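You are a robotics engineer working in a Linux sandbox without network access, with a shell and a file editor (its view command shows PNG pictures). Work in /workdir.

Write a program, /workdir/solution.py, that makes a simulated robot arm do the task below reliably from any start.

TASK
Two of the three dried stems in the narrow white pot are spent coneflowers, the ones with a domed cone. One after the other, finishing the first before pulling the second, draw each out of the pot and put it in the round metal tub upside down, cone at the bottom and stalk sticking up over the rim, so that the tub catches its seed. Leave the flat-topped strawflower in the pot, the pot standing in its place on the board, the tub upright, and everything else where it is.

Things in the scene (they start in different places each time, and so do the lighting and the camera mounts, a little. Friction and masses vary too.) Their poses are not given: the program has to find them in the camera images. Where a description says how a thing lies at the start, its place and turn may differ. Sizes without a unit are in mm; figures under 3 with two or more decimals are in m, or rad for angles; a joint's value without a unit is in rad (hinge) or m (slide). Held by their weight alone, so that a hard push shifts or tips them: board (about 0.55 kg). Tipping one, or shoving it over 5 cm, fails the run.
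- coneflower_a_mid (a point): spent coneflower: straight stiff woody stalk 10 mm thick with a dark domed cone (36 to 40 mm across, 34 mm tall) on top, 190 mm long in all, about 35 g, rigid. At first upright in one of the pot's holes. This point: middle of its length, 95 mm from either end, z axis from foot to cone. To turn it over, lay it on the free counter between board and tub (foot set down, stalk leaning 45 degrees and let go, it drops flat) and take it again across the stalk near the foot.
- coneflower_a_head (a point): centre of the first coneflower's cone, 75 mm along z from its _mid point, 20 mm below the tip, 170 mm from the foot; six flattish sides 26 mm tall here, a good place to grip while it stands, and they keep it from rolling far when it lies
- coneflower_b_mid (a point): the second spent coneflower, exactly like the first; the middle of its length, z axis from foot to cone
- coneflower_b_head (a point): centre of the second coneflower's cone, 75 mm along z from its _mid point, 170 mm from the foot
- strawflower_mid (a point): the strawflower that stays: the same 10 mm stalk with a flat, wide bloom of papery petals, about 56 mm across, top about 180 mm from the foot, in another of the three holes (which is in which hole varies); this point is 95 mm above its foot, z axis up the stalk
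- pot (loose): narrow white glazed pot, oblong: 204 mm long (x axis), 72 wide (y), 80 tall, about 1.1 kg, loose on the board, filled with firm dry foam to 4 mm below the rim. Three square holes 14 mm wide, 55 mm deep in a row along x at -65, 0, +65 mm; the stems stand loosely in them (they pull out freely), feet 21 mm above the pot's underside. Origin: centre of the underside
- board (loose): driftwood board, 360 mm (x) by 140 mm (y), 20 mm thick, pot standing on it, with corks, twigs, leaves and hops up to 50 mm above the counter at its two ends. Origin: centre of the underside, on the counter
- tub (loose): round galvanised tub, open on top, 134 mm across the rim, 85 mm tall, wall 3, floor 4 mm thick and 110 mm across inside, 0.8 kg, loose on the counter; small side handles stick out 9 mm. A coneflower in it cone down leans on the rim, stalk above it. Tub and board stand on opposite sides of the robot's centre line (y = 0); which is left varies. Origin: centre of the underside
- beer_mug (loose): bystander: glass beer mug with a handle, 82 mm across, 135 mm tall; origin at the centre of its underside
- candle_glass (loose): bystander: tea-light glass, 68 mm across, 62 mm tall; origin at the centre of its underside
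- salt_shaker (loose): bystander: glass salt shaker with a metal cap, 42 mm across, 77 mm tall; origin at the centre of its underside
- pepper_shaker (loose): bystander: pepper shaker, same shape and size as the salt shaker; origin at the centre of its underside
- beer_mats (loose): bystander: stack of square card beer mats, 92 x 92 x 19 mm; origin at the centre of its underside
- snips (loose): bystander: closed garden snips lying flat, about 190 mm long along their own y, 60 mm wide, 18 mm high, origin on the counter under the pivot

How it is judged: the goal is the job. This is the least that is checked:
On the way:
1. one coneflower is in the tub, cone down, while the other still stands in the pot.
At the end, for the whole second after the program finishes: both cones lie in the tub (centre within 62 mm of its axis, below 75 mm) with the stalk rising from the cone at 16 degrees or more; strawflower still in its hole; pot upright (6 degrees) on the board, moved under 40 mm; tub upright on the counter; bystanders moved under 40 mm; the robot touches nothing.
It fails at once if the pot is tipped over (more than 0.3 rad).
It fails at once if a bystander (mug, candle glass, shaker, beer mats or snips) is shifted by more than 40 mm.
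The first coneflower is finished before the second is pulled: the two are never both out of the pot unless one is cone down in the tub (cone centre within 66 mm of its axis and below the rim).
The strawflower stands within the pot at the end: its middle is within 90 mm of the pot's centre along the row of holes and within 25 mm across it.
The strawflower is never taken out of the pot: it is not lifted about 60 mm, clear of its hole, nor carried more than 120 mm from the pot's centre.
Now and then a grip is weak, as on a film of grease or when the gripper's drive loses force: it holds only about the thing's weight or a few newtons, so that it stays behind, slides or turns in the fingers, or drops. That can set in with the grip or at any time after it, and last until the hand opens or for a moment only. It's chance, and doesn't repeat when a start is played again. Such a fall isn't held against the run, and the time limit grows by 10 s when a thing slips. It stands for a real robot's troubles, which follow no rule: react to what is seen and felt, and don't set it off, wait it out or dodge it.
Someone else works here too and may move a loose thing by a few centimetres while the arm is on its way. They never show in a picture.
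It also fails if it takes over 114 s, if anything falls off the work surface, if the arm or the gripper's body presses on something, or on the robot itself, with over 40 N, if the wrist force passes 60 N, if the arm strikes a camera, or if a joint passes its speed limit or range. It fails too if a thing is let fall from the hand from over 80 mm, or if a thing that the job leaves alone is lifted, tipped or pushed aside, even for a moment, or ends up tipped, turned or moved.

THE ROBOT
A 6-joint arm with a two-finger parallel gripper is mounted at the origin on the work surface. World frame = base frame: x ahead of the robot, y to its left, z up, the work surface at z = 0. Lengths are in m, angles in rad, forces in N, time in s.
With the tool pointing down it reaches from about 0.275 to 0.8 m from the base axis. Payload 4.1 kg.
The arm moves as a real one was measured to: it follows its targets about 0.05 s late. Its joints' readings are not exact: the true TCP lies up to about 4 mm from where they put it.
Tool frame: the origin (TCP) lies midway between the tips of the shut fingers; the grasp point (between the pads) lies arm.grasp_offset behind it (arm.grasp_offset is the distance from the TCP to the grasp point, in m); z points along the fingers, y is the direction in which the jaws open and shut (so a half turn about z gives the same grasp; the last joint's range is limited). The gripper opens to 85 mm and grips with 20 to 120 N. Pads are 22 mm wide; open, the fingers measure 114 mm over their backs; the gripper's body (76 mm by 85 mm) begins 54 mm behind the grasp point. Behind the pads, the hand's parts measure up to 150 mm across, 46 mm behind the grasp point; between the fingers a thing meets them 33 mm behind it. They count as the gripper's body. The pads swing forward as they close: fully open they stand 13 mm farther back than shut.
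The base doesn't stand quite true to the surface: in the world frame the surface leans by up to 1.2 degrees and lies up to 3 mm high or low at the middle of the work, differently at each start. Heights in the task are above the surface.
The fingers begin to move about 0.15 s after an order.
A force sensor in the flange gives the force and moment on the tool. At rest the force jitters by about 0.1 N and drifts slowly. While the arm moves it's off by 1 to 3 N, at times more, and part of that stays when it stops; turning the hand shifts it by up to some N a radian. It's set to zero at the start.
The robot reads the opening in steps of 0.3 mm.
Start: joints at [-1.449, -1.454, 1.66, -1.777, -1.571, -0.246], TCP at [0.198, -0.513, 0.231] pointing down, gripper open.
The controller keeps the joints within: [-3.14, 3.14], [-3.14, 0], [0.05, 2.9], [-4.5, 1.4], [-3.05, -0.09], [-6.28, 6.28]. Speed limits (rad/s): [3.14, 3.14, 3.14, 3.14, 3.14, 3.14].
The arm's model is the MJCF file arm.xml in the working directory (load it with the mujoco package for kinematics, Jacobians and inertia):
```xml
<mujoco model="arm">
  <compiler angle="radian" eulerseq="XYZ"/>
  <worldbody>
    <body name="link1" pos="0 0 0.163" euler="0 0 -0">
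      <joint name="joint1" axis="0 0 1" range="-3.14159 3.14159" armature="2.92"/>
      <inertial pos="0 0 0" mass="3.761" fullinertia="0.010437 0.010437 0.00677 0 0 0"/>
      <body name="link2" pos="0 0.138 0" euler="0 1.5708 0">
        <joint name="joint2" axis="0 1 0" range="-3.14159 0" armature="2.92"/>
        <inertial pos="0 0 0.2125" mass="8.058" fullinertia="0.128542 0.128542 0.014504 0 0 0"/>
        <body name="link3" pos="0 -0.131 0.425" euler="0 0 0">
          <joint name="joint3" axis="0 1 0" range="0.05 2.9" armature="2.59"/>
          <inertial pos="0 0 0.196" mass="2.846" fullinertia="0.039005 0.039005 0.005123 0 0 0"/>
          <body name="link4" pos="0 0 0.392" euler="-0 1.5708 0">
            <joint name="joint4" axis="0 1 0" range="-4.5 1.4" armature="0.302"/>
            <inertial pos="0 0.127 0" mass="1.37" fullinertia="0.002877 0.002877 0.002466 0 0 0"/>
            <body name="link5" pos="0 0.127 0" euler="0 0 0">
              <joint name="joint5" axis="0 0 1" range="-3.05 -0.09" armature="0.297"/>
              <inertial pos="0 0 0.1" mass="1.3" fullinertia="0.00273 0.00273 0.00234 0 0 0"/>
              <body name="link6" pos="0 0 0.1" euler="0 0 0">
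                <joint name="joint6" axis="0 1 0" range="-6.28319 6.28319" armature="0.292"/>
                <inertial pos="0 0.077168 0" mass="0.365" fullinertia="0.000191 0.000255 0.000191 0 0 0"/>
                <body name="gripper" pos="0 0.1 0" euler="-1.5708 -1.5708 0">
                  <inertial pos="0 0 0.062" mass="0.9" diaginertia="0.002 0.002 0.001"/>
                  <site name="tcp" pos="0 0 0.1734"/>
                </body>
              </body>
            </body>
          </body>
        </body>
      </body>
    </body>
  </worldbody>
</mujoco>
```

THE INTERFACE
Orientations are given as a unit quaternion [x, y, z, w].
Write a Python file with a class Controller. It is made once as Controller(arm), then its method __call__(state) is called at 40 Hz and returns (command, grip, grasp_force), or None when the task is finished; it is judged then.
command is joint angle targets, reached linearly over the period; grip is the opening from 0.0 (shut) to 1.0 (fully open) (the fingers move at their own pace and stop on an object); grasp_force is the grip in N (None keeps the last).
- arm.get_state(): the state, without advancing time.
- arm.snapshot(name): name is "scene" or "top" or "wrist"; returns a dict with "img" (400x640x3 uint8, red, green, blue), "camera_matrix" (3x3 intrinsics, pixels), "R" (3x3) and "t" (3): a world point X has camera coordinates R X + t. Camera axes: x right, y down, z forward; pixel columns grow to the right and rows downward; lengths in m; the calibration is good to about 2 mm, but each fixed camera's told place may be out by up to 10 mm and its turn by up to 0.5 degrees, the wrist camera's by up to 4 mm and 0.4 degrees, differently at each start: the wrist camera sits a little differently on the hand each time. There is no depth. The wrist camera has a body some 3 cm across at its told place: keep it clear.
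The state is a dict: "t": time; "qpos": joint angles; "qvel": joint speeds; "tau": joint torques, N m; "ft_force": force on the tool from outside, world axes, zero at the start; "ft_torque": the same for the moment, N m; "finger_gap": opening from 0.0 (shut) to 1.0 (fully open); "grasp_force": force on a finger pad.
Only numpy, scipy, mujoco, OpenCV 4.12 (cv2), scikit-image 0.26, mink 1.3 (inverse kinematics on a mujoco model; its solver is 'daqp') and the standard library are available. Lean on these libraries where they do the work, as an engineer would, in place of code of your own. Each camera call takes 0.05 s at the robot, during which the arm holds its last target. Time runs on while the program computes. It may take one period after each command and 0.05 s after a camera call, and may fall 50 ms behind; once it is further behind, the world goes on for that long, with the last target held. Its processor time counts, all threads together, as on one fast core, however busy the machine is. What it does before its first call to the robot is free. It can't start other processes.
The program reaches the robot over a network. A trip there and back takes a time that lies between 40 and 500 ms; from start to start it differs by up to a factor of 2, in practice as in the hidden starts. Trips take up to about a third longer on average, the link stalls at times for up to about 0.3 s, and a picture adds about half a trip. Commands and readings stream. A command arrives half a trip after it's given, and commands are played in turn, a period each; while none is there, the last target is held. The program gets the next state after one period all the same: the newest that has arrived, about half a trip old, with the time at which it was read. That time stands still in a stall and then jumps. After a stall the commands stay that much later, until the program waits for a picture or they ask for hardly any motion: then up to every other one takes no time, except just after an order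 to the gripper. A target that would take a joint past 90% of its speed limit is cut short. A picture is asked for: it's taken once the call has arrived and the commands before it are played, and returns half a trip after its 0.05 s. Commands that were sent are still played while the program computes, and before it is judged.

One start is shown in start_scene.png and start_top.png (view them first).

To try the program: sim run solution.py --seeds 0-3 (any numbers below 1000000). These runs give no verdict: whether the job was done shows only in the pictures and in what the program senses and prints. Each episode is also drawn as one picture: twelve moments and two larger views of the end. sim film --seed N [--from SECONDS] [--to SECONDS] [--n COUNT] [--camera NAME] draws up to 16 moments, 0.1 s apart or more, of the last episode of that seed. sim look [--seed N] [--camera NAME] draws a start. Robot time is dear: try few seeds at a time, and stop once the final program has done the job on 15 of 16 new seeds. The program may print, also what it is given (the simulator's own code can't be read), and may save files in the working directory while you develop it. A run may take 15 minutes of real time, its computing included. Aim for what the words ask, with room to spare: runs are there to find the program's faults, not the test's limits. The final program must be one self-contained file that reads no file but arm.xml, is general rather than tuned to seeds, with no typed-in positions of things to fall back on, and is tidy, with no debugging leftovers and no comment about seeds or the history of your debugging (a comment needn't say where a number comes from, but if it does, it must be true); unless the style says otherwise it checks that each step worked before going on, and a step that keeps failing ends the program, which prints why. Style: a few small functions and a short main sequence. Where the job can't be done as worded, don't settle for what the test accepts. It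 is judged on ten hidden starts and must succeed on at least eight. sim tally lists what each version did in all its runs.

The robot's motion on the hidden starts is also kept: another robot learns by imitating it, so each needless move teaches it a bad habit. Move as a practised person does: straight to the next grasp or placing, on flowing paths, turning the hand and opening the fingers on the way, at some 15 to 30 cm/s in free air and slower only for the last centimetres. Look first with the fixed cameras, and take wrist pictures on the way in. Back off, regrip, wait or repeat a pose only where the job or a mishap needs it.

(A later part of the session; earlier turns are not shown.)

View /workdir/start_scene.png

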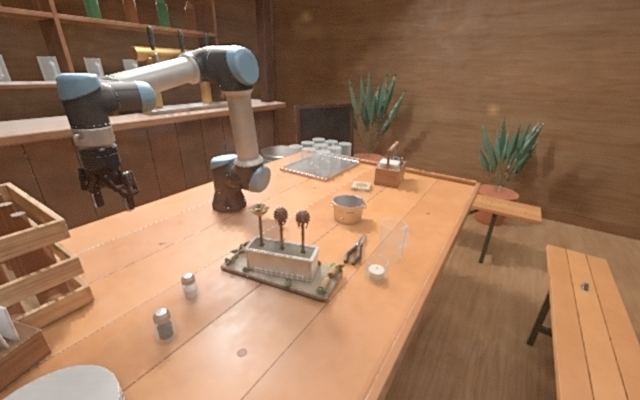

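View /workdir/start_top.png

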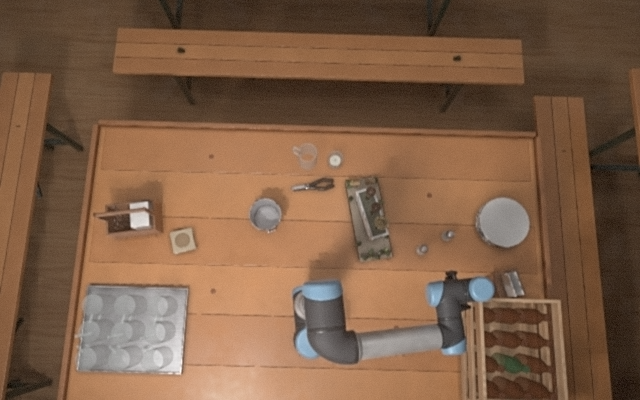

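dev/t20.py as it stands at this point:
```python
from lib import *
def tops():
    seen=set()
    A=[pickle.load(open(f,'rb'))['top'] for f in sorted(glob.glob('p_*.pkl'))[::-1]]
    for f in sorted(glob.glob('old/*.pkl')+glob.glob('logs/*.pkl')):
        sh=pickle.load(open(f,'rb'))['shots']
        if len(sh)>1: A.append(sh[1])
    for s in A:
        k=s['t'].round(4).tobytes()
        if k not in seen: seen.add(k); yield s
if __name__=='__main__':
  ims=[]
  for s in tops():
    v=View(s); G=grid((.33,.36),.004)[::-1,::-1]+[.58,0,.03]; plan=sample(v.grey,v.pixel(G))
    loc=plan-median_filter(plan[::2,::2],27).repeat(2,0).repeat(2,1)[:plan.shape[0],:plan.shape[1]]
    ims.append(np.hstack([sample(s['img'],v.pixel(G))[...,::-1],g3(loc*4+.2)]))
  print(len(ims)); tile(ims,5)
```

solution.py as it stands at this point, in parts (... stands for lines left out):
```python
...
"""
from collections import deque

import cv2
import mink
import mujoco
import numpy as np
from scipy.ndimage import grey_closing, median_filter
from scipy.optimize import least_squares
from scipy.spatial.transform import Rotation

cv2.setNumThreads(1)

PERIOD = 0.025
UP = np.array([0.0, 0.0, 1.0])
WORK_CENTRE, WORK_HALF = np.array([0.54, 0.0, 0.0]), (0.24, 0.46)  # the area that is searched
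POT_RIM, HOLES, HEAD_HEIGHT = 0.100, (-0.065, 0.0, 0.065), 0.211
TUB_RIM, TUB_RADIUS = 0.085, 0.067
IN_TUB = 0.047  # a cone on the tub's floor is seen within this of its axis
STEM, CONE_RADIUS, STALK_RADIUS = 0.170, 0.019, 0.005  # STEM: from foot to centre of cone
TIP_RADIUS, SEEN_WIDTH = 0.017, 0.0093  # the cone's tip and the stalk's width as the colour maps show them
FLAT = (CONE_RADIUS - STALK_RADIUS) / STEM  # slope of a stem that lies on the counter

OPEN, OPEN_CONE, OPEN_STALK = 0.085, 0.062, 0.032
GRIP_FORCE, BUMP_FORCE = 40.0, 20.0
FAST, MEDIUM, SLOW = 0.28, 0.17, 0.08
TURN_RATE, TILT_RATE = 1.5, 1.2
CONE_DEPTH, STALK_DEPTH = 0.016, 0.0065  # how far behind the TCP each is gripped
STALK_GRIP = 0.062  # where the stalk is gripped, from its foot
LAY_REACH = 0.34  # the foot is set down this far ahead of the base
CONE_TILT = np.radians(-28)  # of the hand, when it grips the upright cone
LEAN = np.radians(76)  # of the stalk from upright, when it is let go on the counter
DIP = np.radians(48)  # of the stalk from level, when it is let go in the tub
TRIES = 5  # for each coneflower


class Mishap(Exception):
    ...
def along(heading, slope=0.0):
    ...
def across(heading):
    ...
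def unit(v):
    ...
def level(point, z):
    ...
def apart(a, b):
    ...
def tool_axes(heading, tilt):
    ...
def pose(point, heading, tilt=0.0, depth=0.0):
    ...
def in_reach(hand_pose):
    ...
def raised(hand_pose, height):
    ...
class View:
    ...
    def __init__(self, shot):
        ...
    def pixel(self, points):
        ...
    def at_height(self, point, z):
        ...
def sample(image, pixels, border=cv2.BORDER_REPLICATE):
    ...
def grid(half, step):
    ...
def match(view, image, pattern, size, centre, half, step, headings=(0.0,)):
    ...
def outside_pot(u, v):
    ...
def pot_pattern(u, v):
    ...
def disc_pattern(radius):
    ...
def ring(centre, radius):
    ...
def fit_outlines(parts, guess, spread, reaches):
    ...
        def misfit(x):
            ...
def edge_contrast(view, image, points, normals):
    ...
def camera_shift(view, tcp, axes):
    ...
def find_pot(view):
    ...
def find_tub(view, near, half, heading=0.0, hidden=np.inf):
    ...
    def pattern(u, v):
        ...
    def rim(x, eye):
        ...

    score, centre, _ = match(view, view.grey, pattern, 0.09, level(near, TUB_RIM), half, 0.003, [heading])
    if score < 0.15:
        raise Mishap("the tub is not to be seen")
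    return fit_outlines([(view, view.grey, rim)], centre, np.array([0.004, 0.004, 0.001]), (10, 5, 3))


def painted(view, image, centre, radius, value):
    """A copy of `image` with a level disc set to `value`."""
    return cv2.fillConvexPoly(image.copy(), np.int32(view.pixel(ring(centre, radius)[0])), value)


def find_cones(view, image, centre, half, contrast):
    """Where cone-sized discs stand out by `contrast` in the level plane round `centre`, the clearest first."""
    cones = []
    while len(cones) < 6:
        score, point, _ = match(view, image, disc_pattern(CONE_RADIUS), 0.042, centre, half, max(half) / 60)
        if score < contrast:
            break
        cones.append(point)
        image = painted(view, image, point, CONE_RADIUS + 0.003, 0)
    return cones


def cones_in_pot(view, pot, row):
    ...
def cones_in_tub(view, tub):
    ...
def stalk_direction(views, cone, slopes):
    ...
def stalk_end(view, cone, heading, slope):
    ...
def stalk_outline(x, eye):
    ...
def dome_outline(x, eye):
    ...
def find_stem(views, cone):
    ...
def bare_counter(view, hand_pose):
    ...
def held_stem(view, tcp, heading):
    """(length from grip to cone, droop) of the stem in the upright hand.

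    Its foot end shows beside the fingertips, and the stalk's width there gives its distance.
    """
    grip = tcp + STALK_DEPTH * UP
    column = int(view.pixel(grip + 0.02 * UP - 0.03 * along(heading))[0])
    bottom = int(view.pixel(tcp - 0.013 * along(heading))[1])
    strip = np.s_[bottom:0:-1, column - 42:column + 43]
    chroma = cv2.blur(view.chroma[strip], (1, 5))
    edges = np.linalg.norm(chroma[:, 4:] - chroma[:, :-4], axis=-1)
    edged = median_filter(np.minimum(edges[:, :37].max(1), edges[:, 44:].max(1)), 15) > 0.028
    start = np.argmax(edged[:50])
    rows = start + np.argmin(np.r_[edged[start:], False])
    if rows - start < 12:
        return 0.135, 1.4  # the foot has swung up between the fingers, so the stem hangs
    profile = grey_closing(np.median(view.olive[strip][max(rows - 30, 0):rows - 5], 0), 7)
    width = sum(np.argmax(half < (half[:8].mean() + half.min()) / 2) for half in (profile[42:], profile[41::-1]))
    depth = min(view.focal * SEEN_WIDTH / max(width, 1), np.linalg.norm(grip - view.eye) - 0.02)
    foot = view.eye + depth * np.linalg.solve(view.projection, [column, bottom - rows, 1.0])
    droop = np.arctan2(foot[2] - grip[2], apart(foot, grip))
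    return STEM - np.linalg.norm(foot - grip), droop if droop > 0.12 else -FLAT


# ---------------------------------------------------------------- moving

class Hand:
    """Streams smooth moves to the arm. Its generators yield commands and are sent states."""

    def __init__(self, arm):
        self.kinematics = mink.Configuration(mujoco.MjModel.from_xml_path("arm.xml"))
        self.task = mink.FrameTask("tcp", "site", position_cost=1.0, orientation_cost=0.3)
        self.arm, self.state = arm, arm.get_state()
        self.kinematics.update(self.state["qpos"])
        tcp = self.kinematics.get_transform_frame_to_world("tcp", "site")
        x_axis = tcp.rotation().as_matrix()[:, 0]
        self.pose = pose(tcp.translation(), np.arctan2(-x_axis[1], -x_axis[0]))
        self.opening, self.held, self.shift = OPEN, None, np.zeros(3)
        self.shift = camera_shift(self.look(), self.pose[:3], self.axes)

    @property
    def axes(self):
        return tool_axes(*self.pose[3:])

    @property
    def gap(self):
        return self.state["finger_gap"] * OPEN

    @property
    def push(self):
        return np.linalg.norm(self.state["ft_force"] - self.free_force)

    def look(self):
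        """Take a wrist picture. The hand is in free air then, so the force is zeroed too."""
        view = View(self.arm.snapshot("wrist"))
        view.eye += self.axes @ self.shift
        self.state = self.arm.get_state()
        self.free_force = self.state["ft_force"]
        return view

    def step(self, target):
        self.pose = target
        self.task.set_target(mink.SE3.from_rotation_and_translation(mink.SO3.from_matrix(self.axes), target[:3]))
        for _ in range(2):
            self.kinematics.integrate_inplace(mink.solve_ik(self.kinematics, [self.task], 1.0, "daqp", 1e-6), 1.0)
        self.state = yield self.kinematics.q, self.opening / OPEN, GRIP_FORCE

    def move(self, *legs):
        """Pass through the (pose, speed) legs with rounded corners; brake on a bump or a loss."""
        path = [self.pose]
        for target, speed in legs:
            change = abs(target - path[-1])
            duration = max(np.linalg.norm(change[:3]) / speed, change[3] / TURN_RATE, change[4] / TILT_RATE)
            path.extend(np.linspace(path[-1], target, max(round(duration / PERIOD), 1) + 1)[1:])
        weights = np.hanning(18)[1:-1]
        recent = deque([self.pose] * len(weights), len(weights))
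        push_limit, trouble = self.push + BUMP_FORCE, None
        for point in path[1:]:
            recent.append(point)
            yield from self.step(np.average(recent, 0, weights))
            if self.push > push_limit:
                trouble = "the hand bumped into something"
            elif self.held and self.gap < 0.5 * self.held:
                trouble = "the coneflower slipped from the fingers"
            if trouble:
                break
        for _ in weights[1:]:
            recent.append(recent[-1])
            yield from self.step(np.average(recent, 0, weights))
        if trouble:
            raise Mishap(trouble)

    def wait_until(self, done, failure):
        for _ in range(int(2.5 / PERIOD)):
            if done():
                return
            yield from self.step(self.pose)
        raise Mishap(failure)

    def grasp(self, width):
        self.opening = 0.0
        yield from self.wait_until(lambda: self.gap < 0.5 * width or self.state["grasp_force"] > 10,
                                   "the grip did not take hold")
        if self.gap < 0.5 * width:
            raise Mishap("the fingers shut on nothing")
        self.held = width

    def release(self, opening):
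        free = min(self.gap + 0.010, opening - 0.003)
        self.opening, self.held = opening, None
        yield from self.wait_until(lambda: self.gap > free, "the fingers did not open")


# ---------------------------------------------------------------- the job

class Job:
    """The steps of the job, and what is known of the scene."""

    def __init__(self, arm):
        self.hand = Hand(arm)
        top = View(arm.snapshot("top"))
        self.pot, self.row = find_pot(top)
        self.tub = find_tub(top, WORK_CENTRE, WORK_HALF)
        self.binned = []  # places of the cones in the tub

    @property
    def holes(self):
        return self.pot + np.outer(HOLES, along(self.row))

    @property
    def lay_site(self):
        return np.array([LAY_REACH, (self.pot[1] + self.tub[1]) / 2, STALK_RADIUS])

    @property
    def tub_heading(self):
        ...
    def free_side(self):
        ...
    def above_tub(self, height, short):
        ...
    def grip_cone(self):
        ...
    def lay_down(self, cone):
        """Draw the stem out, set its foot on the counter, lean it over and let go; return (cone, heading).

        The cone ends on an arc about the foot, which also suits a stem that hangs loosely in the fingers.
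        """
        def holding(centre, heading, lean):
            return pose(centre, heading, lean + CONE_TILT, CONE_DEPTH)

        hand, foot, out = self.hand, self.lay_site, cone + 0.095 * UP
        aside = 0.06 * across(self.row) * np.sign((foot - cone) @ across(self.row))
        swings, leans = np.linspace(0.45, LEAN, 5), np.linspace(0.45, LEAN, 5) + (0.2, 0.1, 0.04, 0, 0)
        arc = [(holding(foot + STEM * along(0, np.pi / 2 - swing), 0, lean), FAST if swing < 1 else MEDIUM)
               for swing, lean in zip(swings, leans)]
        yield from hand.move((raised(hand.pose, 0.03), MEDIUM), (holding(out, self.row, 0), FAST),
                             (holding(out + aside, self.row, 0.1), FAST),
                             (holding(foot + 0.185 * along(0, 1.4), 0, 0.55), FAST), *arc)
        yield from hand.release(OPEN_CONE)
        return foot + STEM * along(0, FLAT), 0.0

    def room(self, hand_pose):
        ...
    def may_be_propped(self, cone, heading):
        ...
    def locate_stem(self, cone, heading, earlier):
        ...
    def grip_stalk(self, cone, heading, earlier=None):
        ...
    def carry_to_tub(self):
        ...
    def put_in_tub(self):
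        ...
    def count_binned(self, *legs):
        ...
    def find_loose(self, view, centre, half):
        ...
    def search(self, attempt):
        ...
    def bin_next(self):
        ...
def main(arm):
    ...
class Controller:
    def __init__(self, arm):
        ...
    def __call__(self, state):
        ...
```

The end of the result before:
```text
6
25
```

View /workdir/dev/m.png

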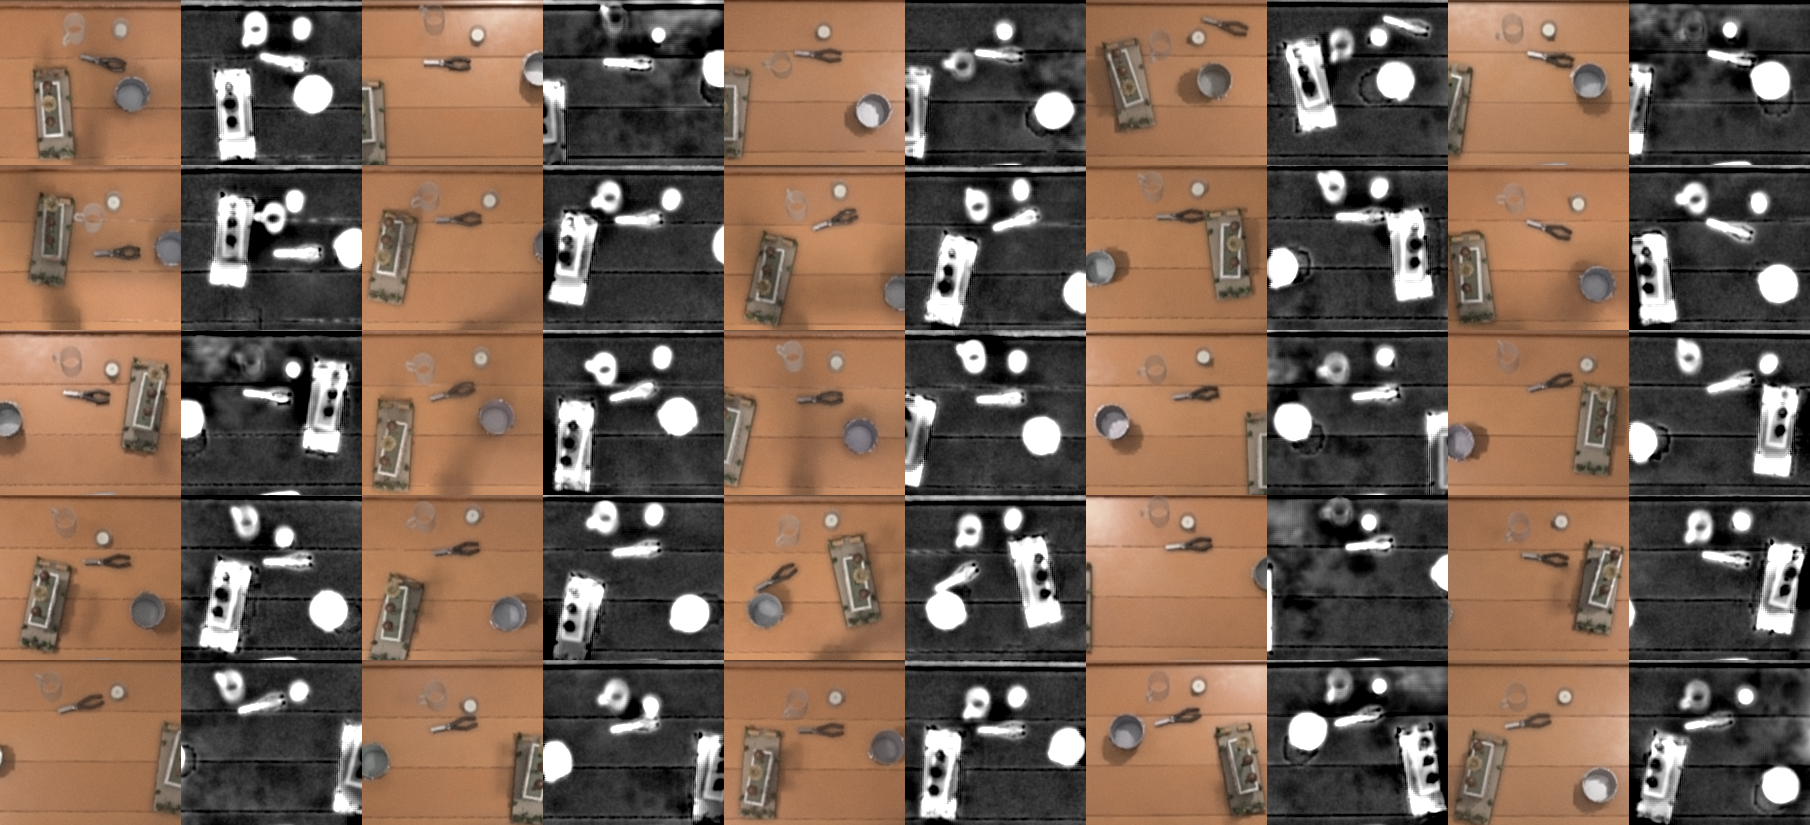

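```bash
cd /workdir; python - <<'E'
s=open('solution.py').read()
def rep(a,b):
    global s
    assert s.count(a)==1,a
    s=s.replace(a,b)
rep("LAY_REACH = 0.34  # the foot is set down this far ahead of the base","LAY_REACH = 0.33  # the foot is best set down about this far ahead of the base")
rep("def painted(",'''def find_lay_site(view, wish):
    """(foot, heading) near `wish` where the lying stem and the leaning hand keep clear of other things.

    Things are greyer than the counter round them. The hand may pass over the dark, flat snips.
    """
    grey = np.uint8(np.clip(100 * view.grey + 128, 0, 255))
    things = np.clip((np.float32(grey) - cv2.medianBlur(grey, 51) - 4) / 6, 0, 1)
    tall = things * (cv2.dilate(view.black, np.ones((5, 5))) < 0.6 * np.median(view.black[::4, ::4]))
    changes = np.stack(np.meshgrid(np.linspace(-0.04, 0.02, 4), np.linspace(-0.1, 0.1, 11),
                                   np.linspace(-0.4, 0.4, 9)), -1).reshape(-1, 3)
    feet, headings = wish + changes * [1, 1, 0], changes[:, 2]
    cost = 0.003 * np.square(changes / [0.04, 0.1, 0.4]).sum(1)
    for image, middle, half, z in ((things, 0.10, (0.125, 0.05), 0.0), (tall, 0.13, (0.13, 0.09), 0.06),
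                                   (tall, 0.29, (0.06, 0.07), 0.08)):
        u, v, _ = grid(half, 0.01).reshape(-1, 3).T[:, :, None]
        points = feet[:, None] + (middle + u) * along(headings)[:, None] + v * across(headings)[:, None] + z * UP
        cost += sample(cv2.GaussianBlur(image, (0, 0), 2), view.pixel(points)).mean(1)
    return feet[cost.argmin()], headings[cost.argmin()]


def painted(''')
rep('''    @property
    def lay_site(self):
        return np.array([LAY_REACH, (self.pot[1] + self.tub[1]) / 2, STALK_RADIUS])

''','')
rep('''        self.binned = []  #''','''        between = np.array([LAY_REACH, (self.pot[1] + self.tub[1]) / 2, STALK_RADIUS])
        self.lay_site, self.lay_heading = find_lay_site(top, between)
        self.binned = []  #''')
a=s.index("        hand, foot, out = "); b=s.index("    def room(")
s=s[:a]+'''        hand, foot, heading = self.hand, self.lay_site, self.lay_heading
        out = cone + 0.115 * UP
        aside = out + 0.06 * across(self.row) * np.sign((foot - cone) @ across(self.row))
        over = foot + 0.185 * along(heading, 1.4)
        glide = level((aside + over) / 2, out[2] - 0.01)
        swings = np.linspace(0.45, LEAN, 5)
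        arc = [(holding(foot + STEM * along(heading, np.pi / 2 - swing), heading, lean), FAST if swing < 1 else MEDIUM)
               for swing, lean in zip(swings, swings + (0.2, 0.1, 0.04, 0, 0))]
        yield from hand.move((raised(hand.pose, 0.03), MEDIUM), (holding(out, self.row, 0), FAST),
                             (holding(aside, self.row, 0.1), FAST), (holding(glide, heading, 0.35), FAST),
                             (holding(over, heading, 0.55), FAST), *arc)
        yield from hand.release(OPEN_CONE)
        return foot + STEM * along(heading, FLAT), heading

'''+s[b:]
open('solution.py','w').write(s)
E
cd dev; cat > t21.py <<'E'
from t20 import *
ims=[]
for s in tops():
    v=View(s); p,r=find_pot(v); tub=find_tub(v,WORK_CENTRE,WORK_HALF); w=np.array([LAY_REACH,(p[1]+tub[1])/2,.005]); t=time.time(); f,h=find_lay_site(v,w)
    print((f-w)[:2],round(h,2),round(time.time()-t,3),end='|')
    G=grid((.3,.36),.002)[::-1,::-1]+[.54,0,.03]; im=sample(s['img'],v.pixel(G))[...,::-1].copy()
    for P,c in(([(0,-.031),(.19,-.045),(.19,.045),(0,.031)],(0,255,0)),([(.19,-.075),(.23,-.075),(.25,-.043),(.32,-.043),(.32,.043),(.25,.043),(.23,.075),(.19,.075)],(0,0,255))):
        Q=np.array([f+a*along(h)+b*across(h) for a,b in P]); cv2.polylines(im,[np.int32(np.c_[(.36-Q[:,1])/.002,(.84-Q[:,0])/.002])],1,c)
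    ims.append(im)
tile(ims,5)
E
python t21.py; awk 'length>120{print FNR": "length}' ../solution.py
```

View /workdir/dev/m.png

```text
[-0.04 -0.06] 0.2 0.046|[-0.02 -0.04] -0.4 0.049|[-0.04  0.04] -0.3 0.05|[-0.02 -0.08] 0.3 0.049|[0.   0.02] 0.1 0.049|[-0.04 -0.1 ] 0.1 0.048|[ 0.   -0.04] -0.3 0.043|[-0.02 -0.02] -0.4 0.047|[-0.04  0.  ] 0.0 0.047|[-0.04  0.  ] 0.3 0.046|[-0.02  0.  ] 0.4 0.046|[-0.04 -0.1 ] 0.4 0.046|[-0.04 -0.06] 0.4 0.032|[-0.02  0.06] 0.3 0.032|[0. 0.] 0.3 0.031|[-0.04  0.04] -0.4 0.034|[-0.04  0.06] -0.4 0.033|[-0.04  0.02] -0.1 0.032|[-0.02  0.04] 0.2 0.033|[-0.02  0.02] 0.2 0.032|[-0.02 -0.02] 0.0 0.034|[-0.02  0.06] 0.4 0.035|[-0.04  0.02] -0.4 0.034|[-0.04  0.08] -0.4 0.033|[0. 0.] -0.4 0.033|
```

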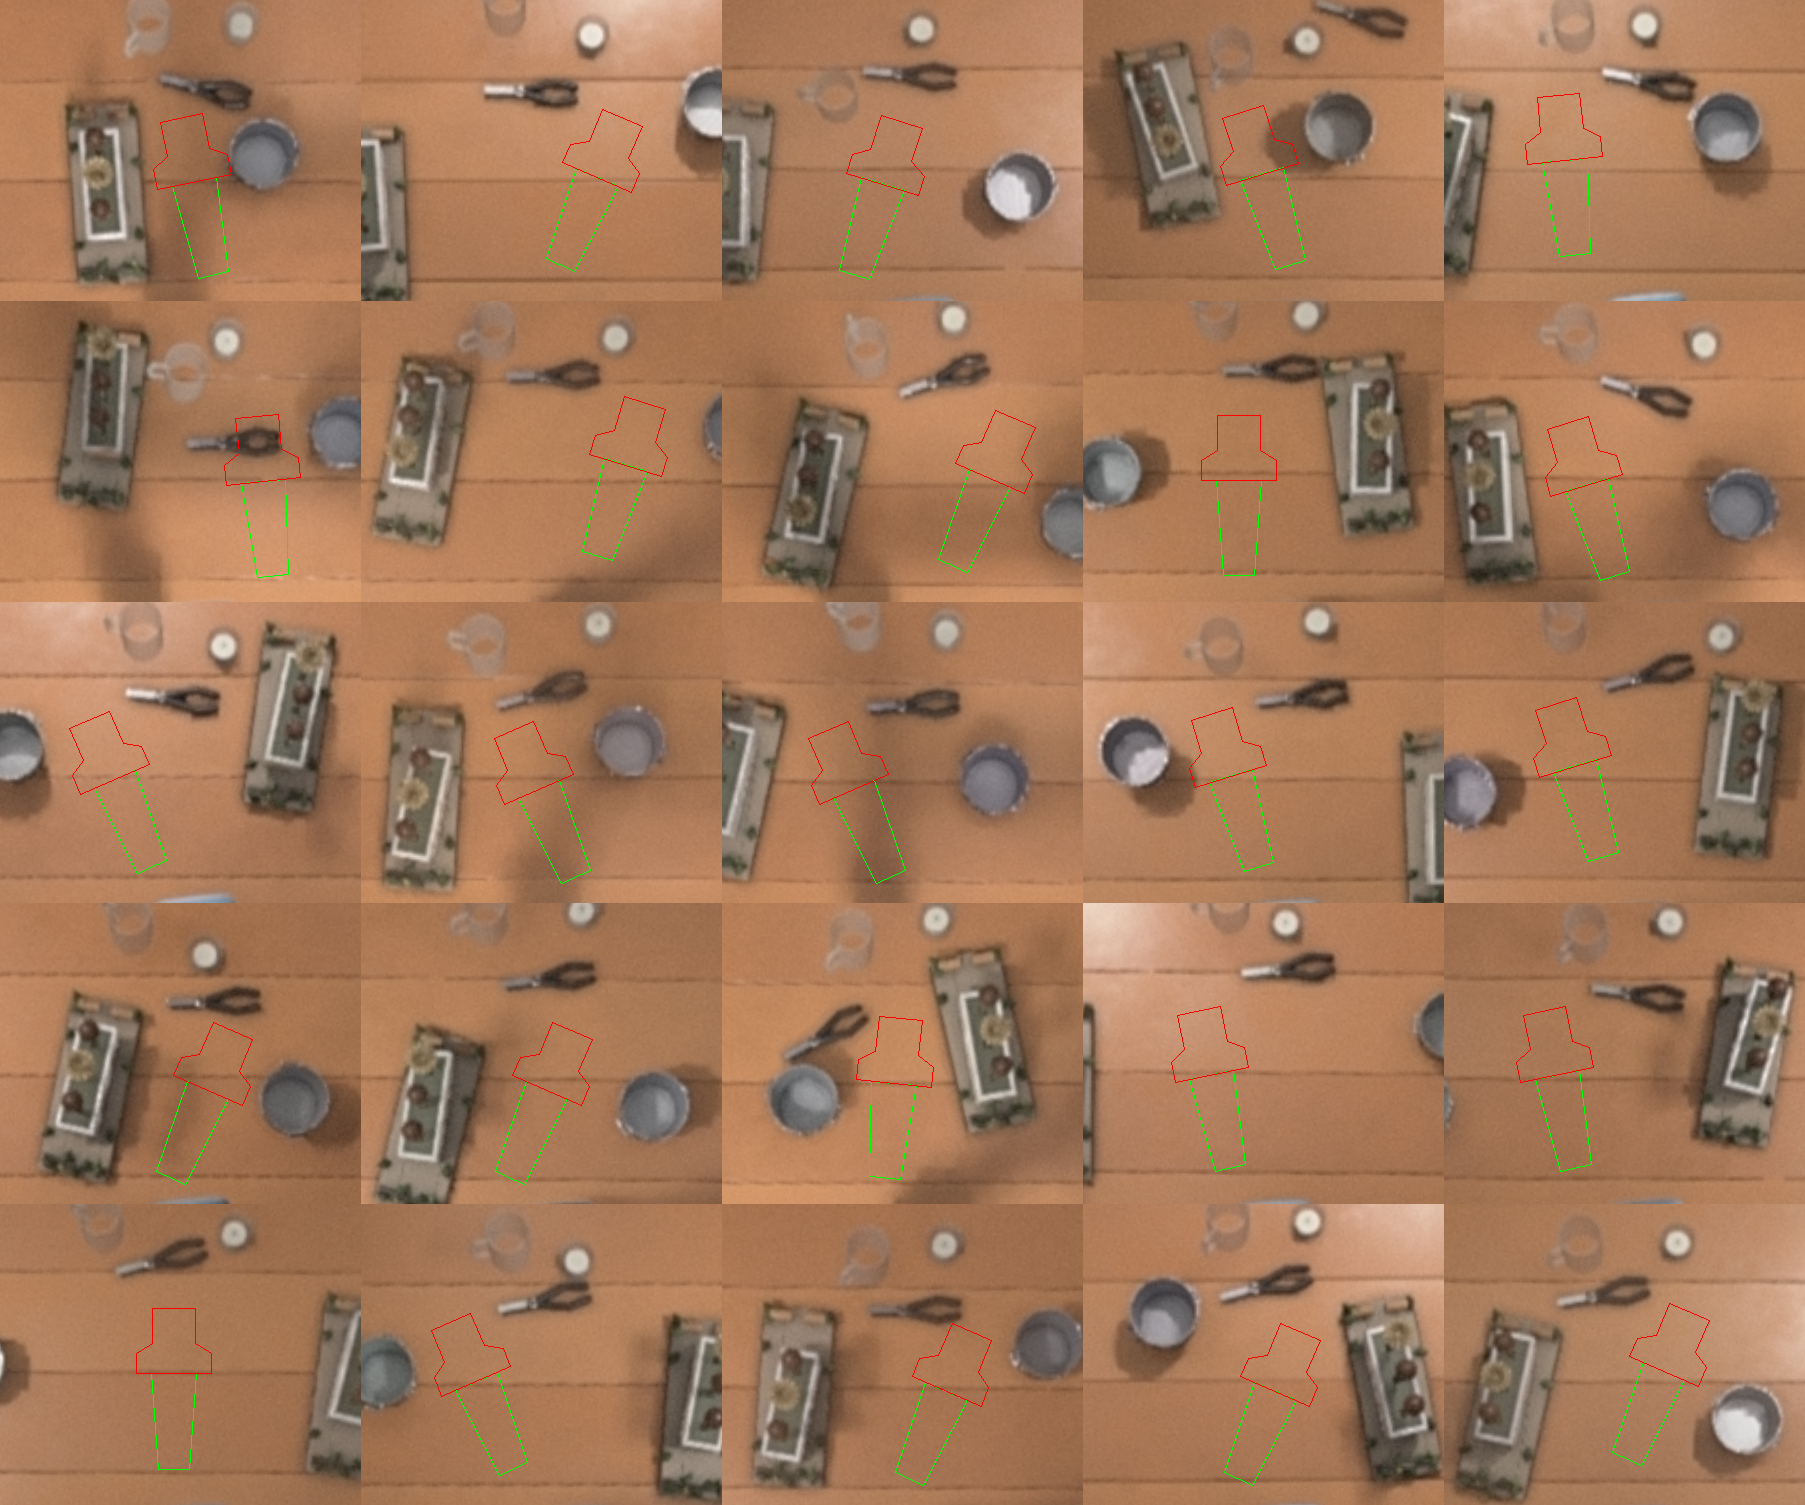

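```bash
cd /workdir; python - <<'E'
s=open('solution.py').read()
def rep(a,b):
    global s
    assert s.count(a)==1,a
    s=s.replace(a,b)
a=s.index("def find_lay_site("); b=s.index("def painted("); c=s.index("def find_cones(")
s=s[:a]+s[b:c]+'''def find_things(view, holes, tub):
    """Maps of all that is on the counter, being greyer than it, and of what of that stands tall."""
    grey = np.uint8(np.clip(100 * view.grey + 128, 0, 255))
    things = np.clip((np.float32(grey) - cv2.medianBlur(grey, 51) - 4) / 6, 0, 1)
    light = cv2.dilate(view.black, np.ones((5, 5))) < 0.6 * np.median(view.black)
    tall = grey_opening(grey_closing(things * light, 9), 13)  # the flat snips are dark or thin
    for centre, radius in [(tub, TUB_RADIUS + 0.035)] + [(hole, 0.055) for hole in holes]:
        tall = painted(view, tall, centre, radius, 1)
    return things, tall


def find_lay_site(view, holes, tub):
    """(foot, heading) between pot and tub at which the lying stem and the leaning hand keep clear of things."""
    things, tall = (cv2.GaussianBlur(image, (0, 0), 2) for image in find_things(view, holes, tub))
    changes = np.stack(np.meshgrid(np.linspace(-0.04, 0.02, 4), np.linspace(-0.1, 0.1, 11),
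                                   np.linspace(-0.4, 0.4, 9)), -1).reshape(-1, 3)
    feet = [LAY_REACH, (holes[1, 1] + tub[1]) / 2, STALK_RADIUS] + changes * [1, 1, 0]
    ahead, side = along(changes[:, 2])[:, None], across(changes[:, 2])[:, None]
    cost = 0.004 * np.square(changes / [0.04, 0.1, 0.4]).sum(1)
    stem, fingers, body = (0.10, (0.125, 0.05), 0.0), (0.13, (0.13, 0.09), 0.07), (0.29, (0.06, 0.07), 0.08)
    for image, (middle, half, height) in ((things, stem), (tall, fingers), (tall, body)):
        u, v, _ = grid(half, 0.01).reshape(-1, 3).T[:, :, None]
        cost += sample(image, view.pixel(feet[:, None] + (middle + u) * ahead + v * side + height * UP)).mean(1)
    return feet[cost.argmin()], changes[cost.argmin(), 2]


'''+s[c:]
rep('''        between = np.array([LAY_REACH, (self.pot[1] + self.tub[1]) / 2, STALK_RADIUS])
''','')
rep("find_lay_site(top, between)","find_lay_site(top, self.holes, self.tub)")
rep("import grey_closing, median_filter","import grey_closing, grey_opening, median_filter")
open('solution.py','w').write(s)
E
cd dev; sed -i 's/find_lay_site(v,w)/find_lay_site(v,p+np.outer(HOLES,along(r)),tub)/; s/    for P,c in/    im[...,0]=np.maximum(im[...,0],200*sample(find_things(v,p+np.outer(HOLES,along(r)),tub)[1],v.pixel(G)))\n    for P,c in/' t21.py; python t21.py; awk 'length>120{print FNR": "length}' ../solution.py
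```

View /workdir/dev/m.png

```text
[ 0.02 -0.02] 0.1 0.052|[0. 0.] 0.0 0.039|[-0.04  0.  ] -0.2 0.043|[-0.04 -0.1 ] 0.4 0.04|[ 0.   -0.02] 0.0 0.042|[-0.04  0.02] -0.2 0.04|[ 0.   -0.06] -0.2 0.04|[-0.02 -0.02] 0.3 0.041|[0. 0.] 0.1 0.041|[0.   0.02] 0.1 0.042|[0.   0.02] 0.1 0.041|[-0.04 -0.08] 0.4 0.042|[0.   0.02] 0.0 0.041|[-0.02  0.02] 0.2 0.043|[0.   0.02] 0.0 0.041|[-0.04  0.04] -0.1 0.04|[0. 0.] 0.0 0.041|[-0.04 -0.04] 0.1 0.04|[0. 0.] 0.1 0.039|[0.   0.02] 0.0 0.041|[0.   0.02] -0.1 0.039|[0.   0.04] 0.2 0.041|[-0.04  0.  ] 0.3 0.039|[-0.04  0.04] -0.1 0.041|[0.   0.02] -0.4 0.04|
```

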